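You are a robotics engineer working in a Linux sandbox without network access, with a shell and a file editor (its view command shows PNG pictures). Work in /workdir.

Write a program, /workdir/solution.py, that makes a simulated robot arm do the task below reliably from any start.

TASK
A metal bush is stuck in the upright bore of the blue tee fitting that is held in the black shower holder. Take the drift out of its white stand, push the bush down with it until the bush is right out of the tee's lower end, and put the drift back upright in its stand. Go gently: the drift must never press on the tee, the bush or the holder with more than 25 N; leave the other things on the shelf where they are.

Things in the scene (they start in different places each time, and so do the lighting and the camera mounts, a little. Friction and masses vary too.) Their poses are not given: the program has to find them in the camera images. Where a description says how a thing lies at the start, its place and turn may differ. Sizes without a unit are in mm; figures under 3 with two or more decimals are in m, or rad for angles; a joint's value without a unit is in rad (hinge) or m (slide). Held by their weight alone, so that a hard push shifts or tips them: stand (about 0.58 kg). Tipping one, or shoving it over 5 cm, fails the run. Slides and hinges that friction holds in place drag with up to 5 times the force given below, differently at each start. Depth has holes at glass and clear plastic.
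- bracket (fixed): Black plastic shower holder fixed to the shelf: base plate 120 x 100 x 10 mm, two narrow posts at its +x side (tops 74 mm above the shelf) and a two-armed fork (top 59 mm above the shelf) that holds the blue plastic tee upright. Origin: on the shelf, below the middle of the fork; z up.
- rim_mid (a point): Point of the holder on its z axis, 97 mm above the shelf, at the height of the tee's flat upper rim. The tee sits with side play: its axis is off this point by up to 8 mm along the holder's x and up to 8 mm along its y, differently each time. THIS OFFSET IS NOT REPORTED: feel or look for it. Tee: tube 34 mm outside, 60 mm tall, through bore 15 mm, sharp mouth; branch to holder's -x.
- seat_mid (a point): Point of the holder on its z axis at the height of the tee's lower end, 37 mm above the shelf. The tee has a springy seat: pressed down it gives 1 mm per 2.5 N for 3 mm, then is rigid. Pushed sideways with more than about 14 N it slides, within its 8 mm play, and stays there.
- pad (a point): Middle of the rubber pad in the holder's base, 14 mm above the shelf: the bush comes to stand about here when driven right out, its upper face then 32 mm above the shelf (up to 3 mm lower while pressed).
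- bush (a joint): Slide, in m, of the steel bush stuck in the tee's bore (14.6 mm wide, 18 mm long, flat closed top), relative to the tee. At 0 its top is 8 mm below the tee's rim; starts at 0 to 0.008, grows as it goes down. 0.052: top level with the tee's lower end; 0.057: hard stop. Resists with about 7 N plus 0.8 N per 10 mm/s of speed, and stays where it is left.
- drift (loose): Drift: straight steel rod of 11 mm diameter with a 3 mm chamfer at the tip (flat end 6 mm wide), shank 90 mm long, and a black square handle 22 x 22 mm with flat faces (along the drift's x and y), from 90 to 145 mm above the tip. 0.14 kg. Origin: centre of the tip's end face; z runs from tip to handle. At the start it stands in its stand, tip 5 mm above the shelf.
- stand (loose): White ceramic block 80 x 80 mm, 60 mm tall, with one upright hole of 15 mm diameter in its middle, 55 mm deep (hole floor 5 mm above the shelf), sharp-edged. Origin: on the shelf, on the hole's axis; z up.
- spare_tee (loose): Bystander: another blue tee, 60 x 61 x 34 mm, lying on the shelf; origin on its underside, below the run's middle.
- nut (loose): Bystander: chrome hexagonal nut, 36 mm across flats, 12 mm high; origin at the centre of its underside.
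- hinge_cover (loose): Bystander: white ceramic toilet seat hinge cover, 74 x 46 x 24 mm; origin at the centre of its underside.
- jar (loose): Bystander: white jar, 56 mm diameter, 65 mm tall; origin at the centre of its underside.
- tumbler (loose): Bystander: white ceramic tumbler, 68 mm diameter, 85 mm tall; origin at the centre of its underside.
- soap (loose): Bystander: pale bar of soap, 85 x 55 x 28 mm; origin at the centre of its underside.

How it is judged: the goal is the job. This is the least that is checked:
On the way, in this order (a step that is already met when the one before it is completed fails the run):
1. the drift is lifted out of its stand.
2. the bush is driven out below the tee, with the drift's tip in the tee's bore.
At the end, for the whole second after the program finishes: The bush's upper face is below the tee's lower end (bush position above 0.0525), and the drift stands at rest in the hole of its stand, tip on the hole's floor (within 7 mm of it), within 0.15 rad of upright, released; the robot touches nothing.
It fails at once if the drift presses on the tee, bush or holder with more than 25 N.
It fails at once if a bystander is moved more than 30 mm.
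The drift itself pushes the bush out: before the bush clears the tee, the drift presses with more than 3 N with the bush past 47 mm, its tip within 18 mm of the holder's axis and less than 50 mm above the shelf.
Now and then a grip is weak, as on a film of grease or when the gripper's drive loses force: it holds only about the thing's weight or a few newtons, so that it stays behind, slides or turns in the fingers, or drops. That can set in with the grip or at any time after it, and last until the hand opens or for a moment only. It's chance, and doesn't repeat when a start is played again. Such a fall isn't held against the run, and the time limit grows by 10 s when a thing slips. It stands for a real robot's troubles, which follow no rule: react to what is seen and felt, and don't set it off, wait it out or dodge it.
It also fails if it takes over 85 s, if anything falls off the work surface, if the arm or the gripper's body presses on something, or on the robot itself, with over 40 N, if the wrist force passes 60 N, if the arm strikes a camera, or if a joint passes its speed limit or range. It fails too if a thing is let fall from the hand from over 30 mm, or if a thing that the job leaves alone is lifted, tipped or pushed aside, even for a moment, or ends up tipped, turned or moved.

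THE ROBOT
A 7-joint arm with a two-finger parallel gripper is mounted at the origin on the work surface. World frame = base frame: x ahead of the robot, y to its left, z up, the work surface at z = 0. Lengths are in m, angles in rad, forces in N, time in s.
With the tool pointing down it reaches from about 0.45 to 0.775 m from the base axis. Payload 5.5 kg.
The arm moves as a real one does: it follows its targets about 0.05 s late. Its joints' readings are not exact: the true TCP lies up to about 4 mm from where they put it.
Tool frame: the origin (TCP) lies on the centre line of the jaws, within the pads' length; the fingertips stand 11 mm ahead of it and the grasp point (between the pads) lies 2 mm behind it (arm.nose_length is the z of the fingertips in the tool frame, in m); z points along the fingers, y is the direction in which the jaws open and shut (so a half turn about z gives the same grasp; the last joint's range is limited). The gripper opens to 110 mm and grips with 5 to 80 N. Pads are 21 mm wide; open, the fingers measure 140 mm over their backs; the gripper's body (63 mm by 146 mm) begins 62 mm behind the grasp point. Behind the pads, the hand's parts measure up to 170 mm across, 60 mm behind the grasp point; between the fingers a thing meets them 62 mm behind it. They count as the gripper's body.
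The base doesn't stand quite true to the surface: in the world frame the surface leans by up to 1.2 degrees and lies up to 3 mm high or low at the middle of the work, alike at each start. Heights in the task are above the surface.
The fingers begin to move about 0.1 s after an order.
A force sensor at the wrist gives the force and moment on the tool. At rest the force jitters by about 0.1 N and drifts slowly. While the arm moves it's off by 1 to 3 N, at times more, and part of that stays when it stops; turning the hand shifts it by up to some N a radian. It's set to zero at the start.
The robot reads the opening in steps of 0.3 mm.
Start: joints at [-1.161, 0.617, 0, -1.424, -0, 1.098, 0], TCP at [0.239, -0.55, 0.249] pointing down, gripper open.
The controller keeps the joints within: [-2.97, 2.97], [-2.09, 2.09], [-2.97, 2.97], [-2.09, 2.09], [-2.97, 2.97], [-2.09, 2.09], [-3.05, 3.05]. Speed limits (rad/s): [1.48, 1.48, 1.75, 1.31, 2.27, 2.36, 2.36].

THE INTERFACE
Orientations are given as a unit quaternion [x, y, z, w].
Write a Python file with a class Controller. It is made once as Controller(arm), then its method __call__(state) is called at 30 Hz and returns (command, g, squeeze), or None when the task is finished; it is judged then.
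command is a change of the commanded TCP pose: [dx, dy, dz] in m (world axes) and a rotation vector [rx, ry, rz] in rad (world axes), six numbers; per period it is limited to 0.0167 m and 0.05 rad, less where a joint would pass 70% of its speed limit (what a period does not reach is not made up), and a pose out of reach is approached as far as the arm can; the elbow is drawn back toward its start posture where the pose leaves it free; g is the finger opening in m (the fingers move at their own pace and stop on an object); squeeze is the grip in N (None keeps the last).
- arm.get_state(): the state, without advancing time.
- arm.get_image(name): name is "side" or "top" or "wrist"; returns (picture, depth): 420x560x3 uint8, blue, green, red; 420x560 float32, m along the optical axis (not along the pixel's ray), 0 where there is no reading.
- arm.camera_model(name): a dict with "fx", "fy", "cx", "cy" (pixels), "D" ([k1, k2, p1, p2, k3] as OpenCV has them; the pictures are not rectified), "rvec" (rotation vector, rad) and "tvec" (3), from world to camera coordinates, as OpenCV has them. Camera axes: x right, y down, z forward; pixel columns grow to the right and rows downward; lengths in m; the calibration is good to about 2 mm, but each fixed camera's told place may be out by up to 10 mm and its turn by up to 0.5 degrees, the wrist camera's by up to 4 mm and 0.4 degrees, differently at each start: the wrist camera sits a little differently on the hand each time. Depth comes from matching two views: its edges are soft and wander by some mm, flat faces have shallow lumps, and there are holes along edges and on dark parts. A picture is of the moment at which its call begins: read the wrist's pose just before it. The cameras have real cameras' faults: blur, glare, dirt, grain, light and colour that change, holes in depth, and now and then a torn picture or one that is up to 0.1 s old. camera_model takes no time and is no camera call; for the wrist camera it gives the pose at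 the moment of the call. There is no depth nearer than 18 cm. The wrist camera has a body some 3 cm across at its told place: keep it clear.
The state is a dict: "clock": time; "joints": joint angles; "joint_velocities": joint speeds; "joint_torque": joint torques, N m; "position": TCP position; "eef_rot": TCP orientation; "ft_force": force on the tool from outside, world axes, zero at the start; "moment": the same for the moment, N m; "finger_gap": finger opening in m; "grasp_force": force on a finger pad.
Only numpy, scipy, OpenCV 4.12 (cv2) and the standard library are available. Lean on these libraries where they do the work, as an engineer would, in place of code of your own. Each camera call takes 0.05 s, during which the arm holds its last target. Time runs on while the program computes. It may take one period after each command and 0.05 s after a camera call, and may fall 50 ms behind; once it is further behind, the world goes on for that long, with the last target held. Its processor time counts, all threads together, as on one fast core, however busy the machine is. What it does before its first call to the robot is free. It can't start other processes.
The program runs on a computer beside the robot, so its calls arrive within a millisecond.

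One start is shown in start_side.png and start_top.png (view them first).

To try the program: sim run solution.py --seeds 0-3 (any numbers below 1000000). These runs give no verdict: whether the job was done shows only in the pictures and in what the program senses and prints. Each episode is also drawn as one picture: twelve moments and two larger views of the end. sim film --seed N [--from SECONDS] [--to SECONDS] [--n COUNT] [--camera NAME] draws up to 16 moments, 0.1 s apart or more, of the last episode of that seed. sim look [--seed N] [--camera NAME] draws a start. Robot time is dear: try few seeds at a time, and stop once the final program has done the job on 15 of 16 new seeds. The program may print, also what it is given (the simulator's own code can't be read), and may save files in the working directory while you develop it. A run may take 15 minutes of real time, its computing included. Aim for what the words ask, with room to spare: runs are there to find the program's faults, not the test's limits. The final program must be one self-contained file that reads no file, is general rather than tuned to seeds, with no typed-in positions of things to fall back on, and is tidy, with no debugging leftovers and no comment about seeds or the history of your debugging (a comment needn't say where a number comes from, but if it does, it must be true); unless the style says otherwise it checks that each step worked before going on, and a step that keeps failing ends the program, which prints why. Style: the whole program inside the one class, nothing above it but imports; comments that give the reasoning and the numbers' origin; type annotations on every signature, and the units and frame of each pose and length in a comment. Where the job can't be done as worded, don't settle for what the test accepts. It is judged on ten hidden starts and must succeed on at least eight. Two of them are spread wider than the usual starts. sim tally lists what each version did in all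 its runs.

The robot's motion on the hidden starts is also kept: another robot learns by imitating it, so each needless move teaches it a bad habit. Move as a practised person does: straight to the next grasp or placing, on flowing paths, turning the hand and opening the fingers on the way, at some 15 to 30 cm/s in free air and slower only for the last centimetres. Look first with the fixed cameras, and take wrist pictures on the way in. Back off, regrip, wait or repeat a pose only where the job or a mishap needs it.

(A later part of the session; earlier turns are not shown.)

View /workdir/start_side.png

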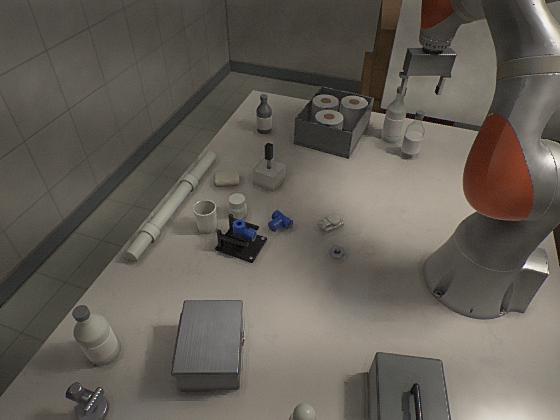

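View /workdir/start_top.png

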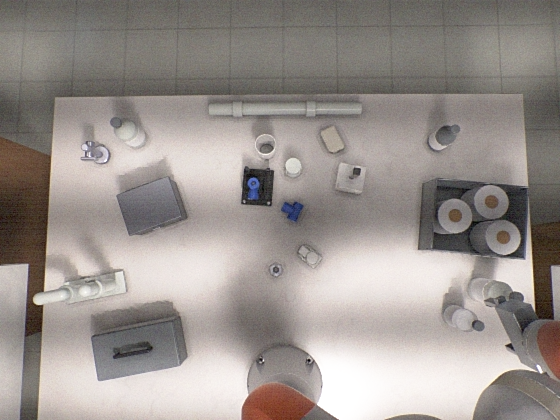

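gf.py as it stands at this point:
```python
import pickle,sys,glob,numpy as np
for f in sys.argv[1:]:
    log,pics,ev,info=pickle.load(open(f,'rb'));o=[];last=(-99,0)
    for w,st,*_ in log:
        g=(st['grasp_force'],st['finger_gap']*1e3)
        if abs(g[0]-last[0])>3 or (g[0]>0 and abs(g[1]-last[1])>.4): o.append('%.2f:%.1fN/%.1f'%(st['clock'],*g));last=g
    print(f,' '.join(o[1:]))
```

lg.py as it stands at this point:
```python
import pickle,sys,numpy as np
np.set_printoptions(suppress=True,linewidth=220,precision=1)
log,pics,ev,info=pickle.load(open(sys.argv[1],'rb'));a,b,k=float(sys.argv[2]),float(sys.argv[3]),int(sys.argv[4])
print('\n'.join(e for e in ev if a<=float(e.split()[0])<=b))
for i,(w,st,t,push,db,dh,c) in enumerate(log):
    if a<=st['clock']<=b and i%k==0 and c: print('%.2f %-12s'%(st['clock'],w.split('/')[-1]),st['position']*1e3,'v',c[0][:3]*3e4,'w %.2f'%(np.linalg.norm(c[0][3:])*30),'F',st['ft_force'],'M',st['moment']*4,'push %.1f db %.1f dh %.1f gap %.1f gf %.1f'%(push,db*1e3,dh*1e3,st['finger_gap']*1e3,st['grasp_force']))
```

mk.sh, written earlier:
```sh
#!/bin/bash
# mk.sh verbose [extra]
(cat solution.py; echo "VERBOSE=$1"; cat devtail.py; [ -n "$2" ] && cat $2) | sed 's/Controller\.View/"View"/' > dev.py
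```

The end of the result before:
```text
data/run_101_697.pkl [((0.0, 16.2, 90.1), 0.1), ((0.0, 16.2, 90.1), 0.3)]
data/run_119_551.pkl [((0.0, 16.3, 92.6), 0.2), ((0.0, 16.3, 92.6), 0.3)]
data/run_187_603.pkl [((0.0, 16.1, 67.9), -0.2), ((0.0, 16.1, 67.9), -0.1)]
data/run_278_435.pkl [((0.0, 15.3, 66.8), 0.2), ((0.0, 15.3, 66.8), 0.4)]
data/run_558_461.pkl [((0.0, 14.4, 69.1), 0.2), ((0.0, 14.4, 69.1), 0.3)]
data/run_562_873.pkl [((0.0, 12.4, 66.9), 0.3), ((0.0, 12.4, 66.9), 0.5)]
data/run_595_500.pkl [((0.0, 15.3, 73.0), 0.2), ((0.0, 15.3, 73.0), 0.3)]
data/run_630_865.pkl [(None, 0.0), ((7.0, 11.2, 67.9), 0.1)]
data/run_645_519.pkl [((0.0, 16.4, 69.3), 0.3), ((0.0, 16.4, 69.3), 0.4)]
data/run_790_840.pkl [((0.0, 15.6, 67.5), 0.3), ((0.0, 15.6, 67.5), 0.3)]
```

```bash
cd /workdir && sim run solution.py --seeds 104-107
```

```text
seed 104: ran (16.55 s)
  peaks (forces smoothed over 0.04 s; joint_speed as a share of its limit): {'wrist_N': 15.07, 'joint_speed': 0.44}
  printed:
    Done: the bush is out and the drift is back in its stand.
seed 105: ran (16.58 s)
  peaks (forces smoothed over 0.04 s; joint_speed as a share of its limit): {'wrist_N': 14.84, 'joint_speed': 0.38}
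  printed:
    Done: the bush is out and the drift is back in its stand.
seed 106: ran (18.68 s)
  peaks (forces smoothed over 0.04 s; joint_speed as a share of its limit): {'wrist_N': 14.03, 'joint_speed': 0.7}
  printed:
    Done: the bush is out and the drift is back in its stand.
seed 107: ran (16.25 s)
  peaks (forces smoothed over 0.04 s; joint_speed as a share of its limit): {'wrist_N': 13.94, 'joint_speed': 0.35}
  printed:
    Done: the bush is out and the drift is back in its stand.
seed 104 drawn, picture: /workdir/pics/film_48_104.png
seed 105 drawn, picture: /workdir/pics/film_48_105.png
seed 106 drawn, picture: /workdir/pics/film_48_106.png
seed 107 drawn, picture: /workdir/pics/film_48_107.png
4 run
```

View /workdir/pics/film_48_106.png

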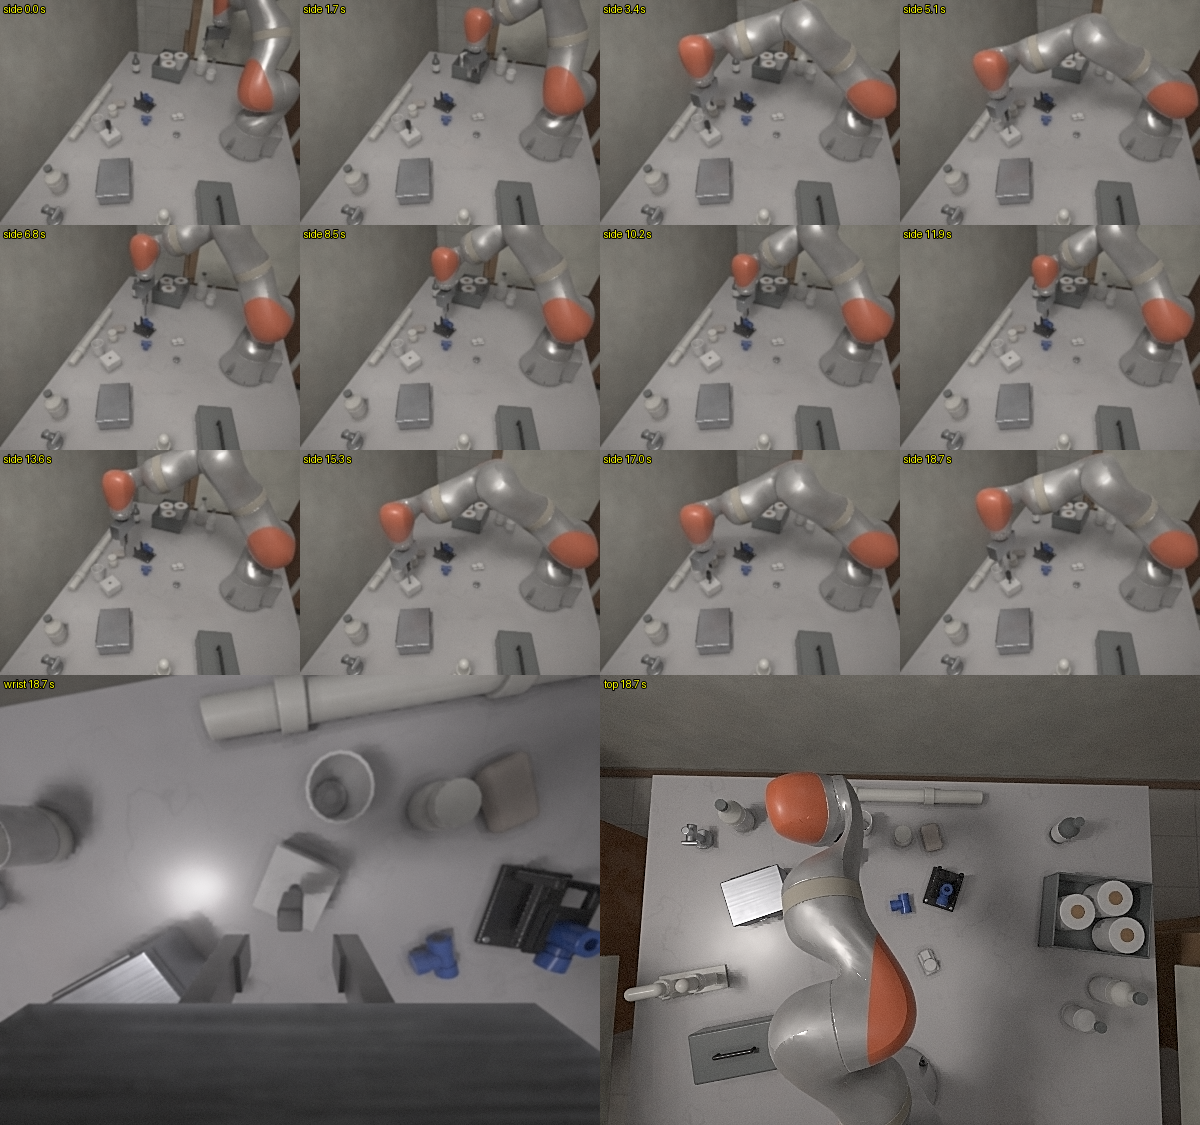

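```bash
cd /workdir && sim run solution.py --seeds 108-111 | grep -v drawn
```

```text
seed 108: ran (17.86 s, 0.06 s of it while the program computed)
  peaks (forces smoothed over 0.04 s; joint_speed as a share of its limit): {'wrist_N': 13.64, 'joint_speed': 0.51}
  printed:
    Done: the bush is out and the drift is back in its stand.
seed 109: ran (18.12 s)
  peaks (forces smoothed over 0.04 s; joint_speed as a share of its limit): {'wrist_N': 14.55, 'joint_speed': 0.62}
  printed:
    Done: the bush is out and the drift is back in its stand.
seed 110: ran (17.12 s)
  peaks (forces smoothed over 0.04 s; joint_speed as a share of its limit): {'wrist_N': 13.01, 'joint_speed': 0.54}
  printed:
    Done: the bush is out and the drift is back in its stand.
seed 111: ran (16.85 s)
  peaks (forces smoothed over 0.04 s; joint_speed as a share of its limit): {'wrist_N': 14.21, 'joint_speed': 0.64}
  printed:
    Done: the bush is out and the drift is back in its stand.
4 run
```

```bash
cd /workdir && sim run solution.py --seeds 112-115 | grep -v drawn
```

```text
seed 112: ran (17.08 s)
  peaks (forces smoothed over 0.04 s; joint_speed as a share of its limit): {'wrist_N': 14.53, 'joint_speed': 0.41}
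  printed:
    Done: the bush is out and the drift is back in its stand.
seed 113: ran (16.02 s)
  peaks (forces smoothed over 0.04 s; joint_speed as a share of its limit): {'wrist_N': 13.08, 'joint_speed': 0.44}
  printed:
    Done: the bush is out and the drift is back in its stand.
seed 114: ran (16.87 s)
  peaks (forces smoothed over 0.04 s; joint_speed as a share of its limit): {'wrist_N': 13.98, 'joint_speed': 0.48}
  printed:
    Done: the bush is out and the drift is back in its stand.
seed 115: ran (18.23 s, 0.05 s of it while the program computed)
  peaks (forces smoothed over 0.04 s; joint_speed as a share of its limit): {'wrist_N': 13.73, 'joint_speed': 0.59}
  printed:
    Done: the bush is out and the drift is back in its stand.
4 run
```

```bash
cd /workdir && sim run solution.py --seeds 116-119 | grep -v drawn; sim tally | tail -4; python3 - <<'EOF'
import cv2,glob,numpy as np
ims=[]
for s in range(104,120):
    f=sorted(glob.glob(f'pics/film_*_{s}.png'))[-1]
    im=cv2.imread(f)[675:,:600][100:340,140:460].copy()
    cv2.putText(im,str(s),(5,20),0,.6,(0,255,255),2);ims.append(im)
cv2.imwrite('t.png',np.vstack([np.hstack(ims[i:i+4]) for i in range(0,16,4)]))
EOF
```

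```text
seed 116: ran (17.28 s)
  peaks (forces smoothed over 0.04 s; joint_speed as a share of its limit): {'wrist_N': 14.56, 'joint_speed': 0.36}
  printed:
    Done: the bush is out and the drift is back in its stand.
seed 117: ran (15.6 s, 0.05 s of it while the program computed)
  peaks (forces smoothed over 0.04 s; joint_speed as a share of its limit): {'wrist_N': 13.31, 'joint_speed': 0.44}
  printed:
    Done: the bush is out and the drift is back in its stand.
seed 118: ran (19.3 s)
  peaks (forces smoothed over 0.04 s; joint_speed as a share of its limit): {'wrist_N': 14.52, 'joint_speed': 0.65}
  printed:
    Done: the bush is out and the drift is back in its stand.
seed 119: ran (20.22 s)
  peaks (forces smoothed over 0.04 s; joint_speed as a share of its limit): {'wrist_N': 20.29, 'joint_speed': 0.61}
  printed:
    The drift is not in the fingers; looking for it.
    Done: the bush is out and the drift is back in its stand.
4 run
version 17, dev.py: 1 runs, on seeds 24; peak wrist force 22 N, highest fall 60 mm, largest shift of a thing to be left alone 5 mm
version 18, solution.py: 4 runs, on seeds 100-103; peak wrist force 19 N, highest fall 0 mm, largest shift of a thing to be left alone 0 mm
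version 19, dev.py: 1 runs, on seeds 100; peak wrist force 19 N, highest fall 0 mm, largest shift of a thing to be left alone 0 mm
version 20, solution.py as it stands: 16 runs, on seeds 104-119; peak wrist force 20 N, highest fall 0 mm, largest shift of a thing to be left alone 0 mm
```

View /workdir/t.png

```bash
cd /workdir && sim film --seed 119 --from 3 --to 20 --n 16 --camera wrist
```

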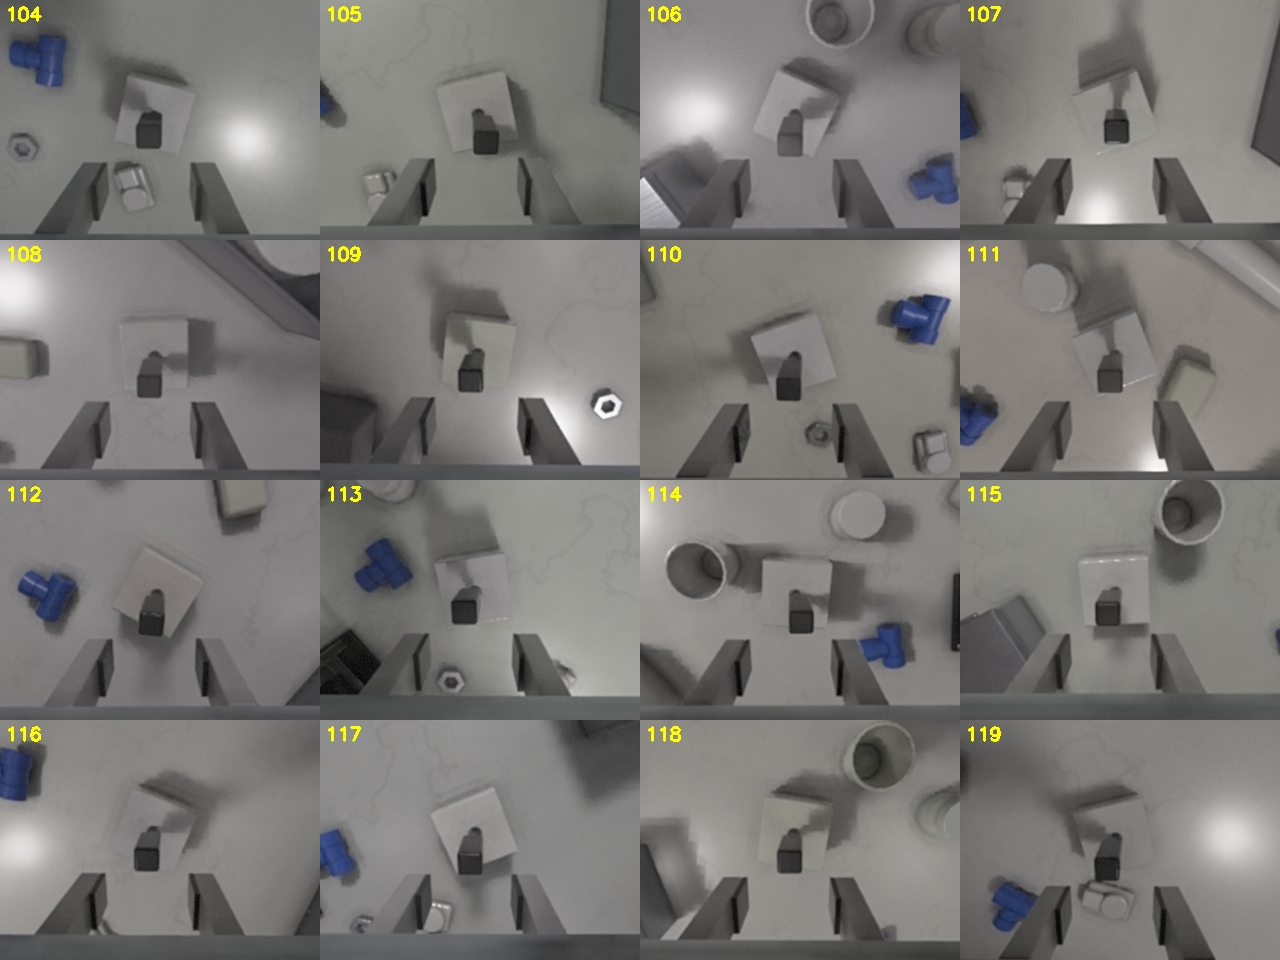

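```text
picture: /workdir/pics/part_4_119.png
```

```bash
cd /workdir && ./mk.sh 1 && sim run dev.py --seeds 119 | grep -v drawn | cut -c1-170 | head -50; f=$(ls -t data/run_*.pkl | head -1); python3 gf.py $f; python3 lg.py $f 1.8 5.6 2 | cut -c1-200; sim film --seed 119 --from 1.5 --to 6 --n 16 --camera wrist
```

```text
seed 119: ran (20.05 s)
  peaks (forces smoothed over 0.04 s; joint_speed as a share of its limit): {'wrist_N': 20.29, 'joint_speed': 0.61}
  printed:
    The drift is not in the fingers; looking for it.
    Done: the bush is out and the drift is back in its stand.
    data/run_655_102.pkl push median 12.0 max 15.8 pics 17
    0.00 > _take/_home_in
    1.22 standing (array([ 455. , -211.6,  145.9]), array([ 18.5, -17.2,  -0.8]), -57) [ 452.3 -209.4   56.4] q 0.86
    1.63 standing (array([ 453.8, -213.2,  146.2]), array([ 24.3, -24.1,  -1.3]), -55) [ 451.4 -209.4   56.4] q 0.70
    1.85 standing (array([ 455.2, -212. ,  146.2]), array([  7.9, -12.3,  -0.4]), -15) [ 451.3 -209.3   56.4] q 0.50
    1.85 > _take/_grip_standing
    2.87 > _take/_grip_standing/_close
    3.87 > _locate/_move
    4.50 standing (array([ 457.3, -207.4,  146. ]), array([59.7, 37. , -2.1]), -60) [ 450.6 -209.8   56.3] q 0.76
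    4.50 > _take/_home_in
    4.58 standing (array([ 458.3, -208.4,  145.9]), array([70.2, 32.2, -2.8]), -59) [ 450.4 -210.    56.3] q 0.78
    4.73 standing (array([ 459.3, -210. ,  145.9]), array([69.8, 18.6, -2.7]), -58) [ 450.7 -209.6   56.3] q 0.80
    4.88 standing (array([ 459.3, -210.1,  146. ]), array([69.1, 20.6, -2.6]), -58) [ 450.9 -209.8   56.4] q 0.79
    4.88 > _take/_grip_standing
    5.80 > _take/_grip_standing/_close
    6.03 > _draw_out
    6.53 held [  0.4  -0.  106.5] hold 106.5 q 0.71
    6.53 > _drive_bush/_enter/_carry_to/_home_in
    8.12 held [  0.3  -0.3 106.5] hold 106.5 q 0.75
    8.12 mouth [605.1 184.3  98.2] q 0.58
    8.30 held [  0.3   0.1 106.5] hold 106.5 q 0.80
    8.30 mouth [605.1 184.3  98.2] q 0.53
    8.30 > _drive_bush/_enter
    9.32 > _drive_bush
    13.25 recoil push 15.8 depth bore 68.4 hole 34.3
    13.28 > _draw_out
    13.85 held [  0.3   0.  106.5] hold 106.5 q 0.71
    13.85 > _enter/_carry_to/_home_in
    15.43 held [  0.2   0.2 106.5] hold 106.5 q 0.76
    15.43 mouth [ 449.2 -209.6   56.3] q 0.83
    15.65 held [  0.4   0.1 106.5] hold 106.5 q 0.78
    15.65 mouth [ 449.4 -209.4   56.1] q 0.85
    15.65 > _enter
    16.90 > _set_down
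    17.83 recoil push 6.7 depth bore 89.8 hole 55.4
    17.87 > _let_go/_open
    18.03 > _let_go
    18.37 > _locate/_move
    18.70 standing (array([ 457.3, -206.5,  146. ]), array([61.3, 24.7, -2.1]), -59) [ 450.5 -208.7   56.4] q 0.76
    18.70 > 
1 run
data/run_655_102.pkl 3.03:0.0N/35.8 3.07:49.9N/29.3 4.00:0.0N/33.8 6.00:2.9N/24.1 6.03:49.9N/21.9 16.93:15.0N/21.9 18.00:0.0N/26.7
1.85 standing (array([ 455.2, -212. ,  146.2]), array([  7.9, -12.3,  -0.4]), -15) [ 451.3 -209.3   56.4] q 0.50
1.85 > _take/_grip_standing
2.87 > _take/_grip_standing/_close
3.87 > _locate/_move
4.50 standing (array([ 457.3, -207.4,  146. ]), array([59.7, 37. , -2.1]), -60) [ 450.6 -209.8   56.3] q 0.76
4.50 > _take/_home_in
4.58 standing (array([ 458.3, -208.4,  145.9]), array([70.2, 32.2, -2.8]), -59) [ 450.4 -210.    56.3] q 0.78
4.73 standing (array([ 459.3, -210. ,  145.9]), array([69.8, 18.6, -2.7]), -58) [ 450.7 -209.6   56.3] q 0.80
4.88 standing (array([ 459.3, -210.1,  146. ]), array([69.1, 20.6, -2.6]), -58) [ 450.9 -209.8   56.4] q 0.79
4.88 > _take/_grip_standing
1.85 _grip_standing [ 446.  -227.5  220.8] v [ 49.8  73.5 -37.5] w 0.04 F [0.4 2.8 0.4] M [ 0.3 -0.5 -0. ] push 0.4 db -130.0 dh -163.5 gap 50.0 gf 0.0
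1.97 _grip_standing [ 449.8 -221.9  220. ] v [  40.    56.8 -115. ] w 0.40 F [-1.3 -1.8  3. ] M [-0.7  0.2 -0.1] push 3.0 db -123.4 dh -156.9 gap 50.0 gf 0.0
2.03 _grip_standing [ 452.7 -218.   214.8] v [  16.3   23.9 -183.6] w 0.80 F [0.3 0.7 3.2] M [-0.  -0.3 -0.1] push 3.1 db -112.1 dh -145.6 gap 50.0 gf 0.0
2.10 _grip_standing [ 454.6 -215.3  204.6] v [   4.    10.5 -183.3] w 1.20 F [1.2 1.7 2.5] M [ 0.  -0.4 -0.1] push 2.5 db -99.3 dh -132.8 gap 50.0 gf 0.0
2.17 _grip_standing [ 455.  -214.2  191.9] v [   2.2    6.9 -117.9] w 1.20 F [ 0.3  0.9 -2.2] M [-0.3 -0.1 -0.1] push -2.2 db -90.4 dh -123.9 gap 50.0 gf 0.0
2.23 _grip_standing [ 454.9 -213.6  181.7] v [  1.5   4.2 -70. ] w 1.20 F [ 0.2  1.2 -2. ] M [-0.2 -0.1  0. ] push -2.0 db -85.1 dh -118.6 gap 50.0 gf 0.0
2.30 _grip_standing [ 455.  -213.3  175.7] v [  1.3   2.5 -41.4] w 1.20 F [ 0.2  0.9 -2. ] M [-0.2 -0.1 -0. ] push -2.1 db -81.9 dh -115.4 gap 50.0 gf 0.0
2.37 _grip_standing [ 455.2 -213.1  172. ] v [  -0.1    5.1 -121.3] w 1.20 F [-0.4 -0.2  1.5] M [-0.2 -0.1 -0. ] push 1.5 db -75.1 dh -108.6 gap 50.0 gf 0.0
2.43 _grip_standing [ 455.4 -212.9  166.4] v [  -2.2    7.4 -199.9] w 1.07 F [0.4 0.4 3.1] M [-0.2 -0.1 -0. ] push 3.1 db -62.9 dh -96.4 gap 50.0 gf 0.0
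2.50 _grip_standing [ 455.5 -212.6  155.7] v [  -2.7    7.4 -199.8] w 0.69 F [-0.8  0.2  1.1] M [-0.2 -0.1  0.1] push 1.1 db -49.5 dh -83.0 gap 50.0 gf 0.0
2.57 _grip_standing [ 455.1 -212.1  142.3] v [  -2.6    6.6 -175.3] w 0.45 F [-0.7  0.4 -0.4] M [-0.3 -0.1  0. ] push -0.4 db -37.2 dh -70.7 gap 50.0 gf 0.0
2.63 _grip_standing [ 454.8 -211.5  129.6] v [  -1.5    4.1 -106.6] w 0.29 F [-0.3  0.7 -2.9] M [-0.3 -0.   0. ] push -2.9 db -29.1 dh -62.6 gap 50.0 gf 0.0
2.70 _grip_standing [ 454.6 -211.1  120.3] v [ -0.6   2.4 -63.2] w 0.19 F [ 0.1  0.5 -1.9] M [-0.3 -0.   0. ] push -2.0 db -24.3 dh -57.8 gap 50.0 gf 0.0
2.77 _grip_standing [ 454.5 -210.9  114.9] v [ -0.1   1.4 -37.3] w 0.12 F [-0.3 -0.1 -1.7] M [-0.3 -0.   0. ] push -1.7 db -21.5 dh -55.0 gap 50.0 gf 0.0
2.83 _grip_standing [ 454.5 -210.7  111.7] v [  0.1   0.8 -21.9] w 0.08 F [-0.5  0.3 -0.6] M [-0.3 -0.1 -0. ] push -0.6 db -19.8 dh -53.3 gap 50.0 gf 0.0
2.90 _close       [ 454.6 -210.7  109.8] v [  0.2   0.4 -12.9] w 0.05 F [-0.3  0.6 -0.7] M [-0.3 -0.1  0. ] push 1.1 db -18.8 dh -52.3 gap 50.0 gf 0.0
2.97 _close       [ 454.6 -210.7  108.8] v [ 0.2  0.3 -7.5] w 0.03 F [-0.1  0.   0.1] M [-0.3 -0.1 -0. ] push 1.9 db -18.2 dh -51.7 gap 50.0 gf 0.0
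3.03 _close       [ 454.6 -210.7  108.2] v [ 0.1  0.2 -4.4] w 0.02 F [ 0.  -0.6  0.2] M [-0.4 -0.1 -0. ] push 2.0 db -17.9 dh -51.4 gap 35.8 gf 0.0
3.10 _close       [ 454.7 -210.7  107.9] v [ 0.   0.1 -2.6] w 0.01 F [-0.3  1.   7.4] M [ 1.  -0.3 -0.1] push 9.1 db -17.7 dh -51.2 gap 29.0 gf 49.9
3.17 _close       [ 454.9 -210.7  107.8] v [-0.2  0.1 -1.7] w 0.01 F [-0.   1.1 10.1] M [ 1.1 -0.2 -0. ] push 11.9 db -17.6 dh -51.1 gap 29.0 gf 49.8
3.23 _close       [ 454.9 -210.7  107.7] v [-0.4  0.1 -1.3] w 0.01 F [ 0.1  1.  12.1] M [ 1.2 -0.1 -0.1] push 13.9 db -17.5 dh -51.0 gap 29.0 gf 49.8
3.30 _close       [ 455.  -210.7  107.7] v [-0.5  0.1 -1. ] w 0.00 F [ 0.1  1.1 13.4] M [ 1.3 -0.1 -0. ] push 15.1 db -17.5 dh -51.0 gap 29.0 gf 49.8
3.37 _close       [ 455.  -210.7  107.6] v [-0.6  0.1 -0.9] w 0.00 F [ 0.   1.2 14.9] M [ 1.4 -0.1 -0.1] push 16.6 db -17.5 dh -51.0 gap 29.0 gf 49.8
3.43 _close       [ 455.  -210.7  107.6] v [-0.6  0.2 -0.8] w 0.00 F [ 0.1  1.3 15.6] M [ 1.4 -0.2  0. ] push 17.4 db -17.5 dh -51.0 gap 29.0 gf 49.8
3.50 _close       [ 455.  -210.7  107.6] v [-0.6  0.2 -0.7] w 0.00 F [ 0.   1.3 16.6] M [ 1.5 -0.3 -0. ] push 18.3 db -17.5 dh -51.0 gap 29.0 gf 49.8
3.57 _close       [ 454.9 -210.7  107.5] v [-0.6  0.2 -0.7] w 0.00 F [ 0.   1.2 17.2] M [ 1.5 -0.3 -0. ] push 19.0 db -17.5 dh -51.0 gap 29.0 gf 49.8
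3.63 _close       [ 454.9 -210.7  107.5] v [-0.6  0.2 -0.6] w 0.00 F [ 0.1  1.2 18.2] M [ 1.5 -0.2 -0.1] push 19.9 db -17.5 dh -51.0 gap 29.0 gf 49.8
3.70 _close       [ 454.9 -210.7  107.5] v [-0.5  0.2 -0.6] w 0.00 F [ 0.2  1.4 18.7] M [ 1.6 -0.3 -0. ] push 20.5 db -17.5 dh -51.0 gap 29.0 gf 49.8
3.77 _close       [ 454.9 -210.7  107.5] v [-0.5  0.2 -0.5] w 0.00 F [ 0.2  1.3 19.5] M [ 1.6 -0.3 -0.1] push 21.2 db -17.5 dh -51.0 gap 29.0 gf 49.8
3.83 _close       [ 454.9 -210.7  107.5] v [-0.5  0.1 -0.5] w 0.00 F [ 0.2  1.4 20.1] M [ 1.6 -0.4 -0. ] push 21.8 db -17.4 dh -51.0 gap 29.0 gf 49.8
3.90 _move        [ 454.9 -210.7  107.5] v [-5.8 -1.2 79.3] w 0.07 F [ 1.5  0.7 13.9] M [ 1.7 -0.7 -0.1] push 15.7 db -21.5 dh -55.0 gap 29.0 gf 49.8
3.97 _move        [ 454.  -210.6  110. ] v [ -9.8  -2.7 159.2] w 0.04 F [-0.6  0.3 -5.8] M [-0.2  0.  -0. ] push -4.0 db -30.9 dh -64.4 gap 29.0 gf 49.9
4.03 _move        [ 453.3 -210.6  118. ] v [ -9.8  -4.6 239.2] w 0.03 F [ 0.8  0.4 -2.4] M [-0.2 -0.1 -0. ] push -0.6 db -45.5 dh -79.0 gap 41.7 gf 0.0
4.10 _move        [ 452.6 -210.8  131.6] v [ -3.7  -6.1 279.9] w 0.02 F [-0.2  0.7 -3.1] M [-0.1  0.1  0. ] push -1.4 db -64.1 dh -97.6 gap 48.0 gf 0.0
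4.17 _move        [ 452.3 -211.3  149.6] v [ -1.  -6. 264.] w 0.01 F [ 0.1  1.1 -1. ] M [-0.2  0.1  0. ] push 0.7 db -82.1 dh -115.6 gap 49.4 gf 0.0
4.23 _move        [ 452.3 -211.8  168.1] v [  0.2  -5.1 222.6] w 0.01 F [0.4 0.9 1. ] M [-0.2  0.   0. ] push 2.8 db -97.6 dh -131.1 gap 50.0 gf 0.0
4.30 _move        [ 452.4 -212.2  184.3] v [  0.5  -4.  180.8] w 0.01 F [-1.2 -0.6  3.7] M [-0.2 -0.  -0. ] push 5.5 db -110.2 dh -143.7 gap 50.0 gf 0.0
4.37 _move        [ 452.5 -212.5  197.6] v [  0.3  -2.4 114.2] w 0.00 F [-0.7 -1.   2.4] M [-0.1 -0.  -0.1] push 4.1 db -118.9 dh -152.5 gap 50.0 gf 0.0
4.43 _move        [ 452.6 -212.7  207.3] v [ 0.1 -1.4 67.6] w 0.00 F [-0.7 -0.1  2.4] M [-0.2 -0.   0. ] push 4.1 db -124.1 dh -157.6 gap 50.0 gf 0.0
4.50 _home_in     [ 452.5 -212.9  213.1] v [-4.6 -4.6 39.6] w 0.02 F [0.1 0.6 1.5] M [-0.2 -0.1 -0. ] push 3.2 db -127.1 dh -160.7 gap 50.0 gf 0.0
4.67 _home_in     [ 452.3 -213.   217. ] v [38.6 17.5 19.7] w 0.38 F [-1.4 -0.6 -1. ] M [-0.4  0.4  0.1] push 0.8 db -128.9 dh -162.5 gap 50.0 gf 0.0
4.73 _home_in     [ 453.9 -212.3  218.2] v [29.3 -0.6 11.7] w 0.78 F [ 0.4  0.1 -0.2] M [-0.3  0.   0.1] push 1.5 db -129.7 dh -163.3 gap 50.0 gf 0.0
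4.85 _home_in     [ 456.1 -211.5  219.3] v [17.1 -0.3  7. ] w 1.18 F [-1.1 -0.3 -0.2] M [-0.2  0.1  0.1] push 1.5 db -130.3 dh -163.8 gap 50.0 gf 0.0
4.97 _grip_standing [ 458.  -211.5  219.9] v [ 22.    3.5 -72.8] w 1.20 F [-1.6 -0.7  1.2] M [-0.3  0.2  0.2] push 3.0 db -126.7 dh -160.2 gap 50.0 gf 0.0
5.03 _grip_standing [ 459.  -211.6  217.3] v [  18.6    6.2 -152.6] w 1.20 F [-0.2 -0.7  2.7] M [-0.2 -0.1  0. ] push 4.5 db -117.7 dh -151.2 gap 50.0 gf 0.0
5.10 _grip_standing [ 460.5 -211.3  209.7] v [   2.1    4.9 -199.9] w 1.20 F [-0.5  0.7  2.9] M [-0.1 -0.3  0.1] push 4.6 db -104.5 dh -138.1 gap 50.0 gf 0.0
5.17 _grip_standing [ 461.2 -210.8  197.4] v [  -1.1    3.1 -149.5] w 1.20 F [-1.4  0.9 -1.2] M [-0.1 -0.3  0. ] push 0.5 db -93.6 dh -127.1 gap 50.0 gf 0.0
5.23 _grip_standing [ 460.9 -210.4  185.5] v [  -4.8    2.2 -154.8] w 1.20 F [-0.3 -0.6 -3.2] M [ 0.  -0.2  0. ] push -1.4 db -84.7 dh -118.2 gap 50.0 gf 0.0
5.30 _grip_standing [ 460.8 -210.3  176.2] v [ -11.7    1.1 -199.7] w 1.12 F [ 1.7 -0.   1.8] M [-0.1 -0.4  0. ] push 3.5 db -71.4 dh -104.9 gap 50.0 gf 0.0
5.37 _grip_standing [ 460.3 -210.2  164. ] v [ -13.1    0.8 -199.6] w 0.72 F [-0.9 -0.3  0.2] M [-0.1 -0.4 -0. ] push 1.9 db -58.1 dh -91.6 gap 50.0 gf 0.0
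5.43 _grip_standing [ 459.4 -210.1  150.6] v [ -14.1    0.6 -199.5] w 0.47 F [ 0.4 -1.2 -0.4] M [-0.  -0.4 -0.1] push 1.4 db -44.8 dh -78.3 gap 50.0 gf 0.0
5.50 _grip_standing [ 458.4 -210.   137.3] v [ -10.7    0.3 -149.8] w 0.31 F [ 1.1 -1.  -0.1] M [-0.1 -0.4 -0. ] push 1.7 db -33.7 dh -67.2 gap 50.0 gf 0.0
5.57 _grip_standing [ 457.5 -210.   125.6] v [ -6.2   0.1 -88.5] w 0.20 F [ 0.4  0.5 -1.9] M [-0.  -0.4  0. ] push -0.2 db -27.0 dh -60.6 gap 50.0 gf 0.0
picture: /workdir/pics/part_5_119.png
```

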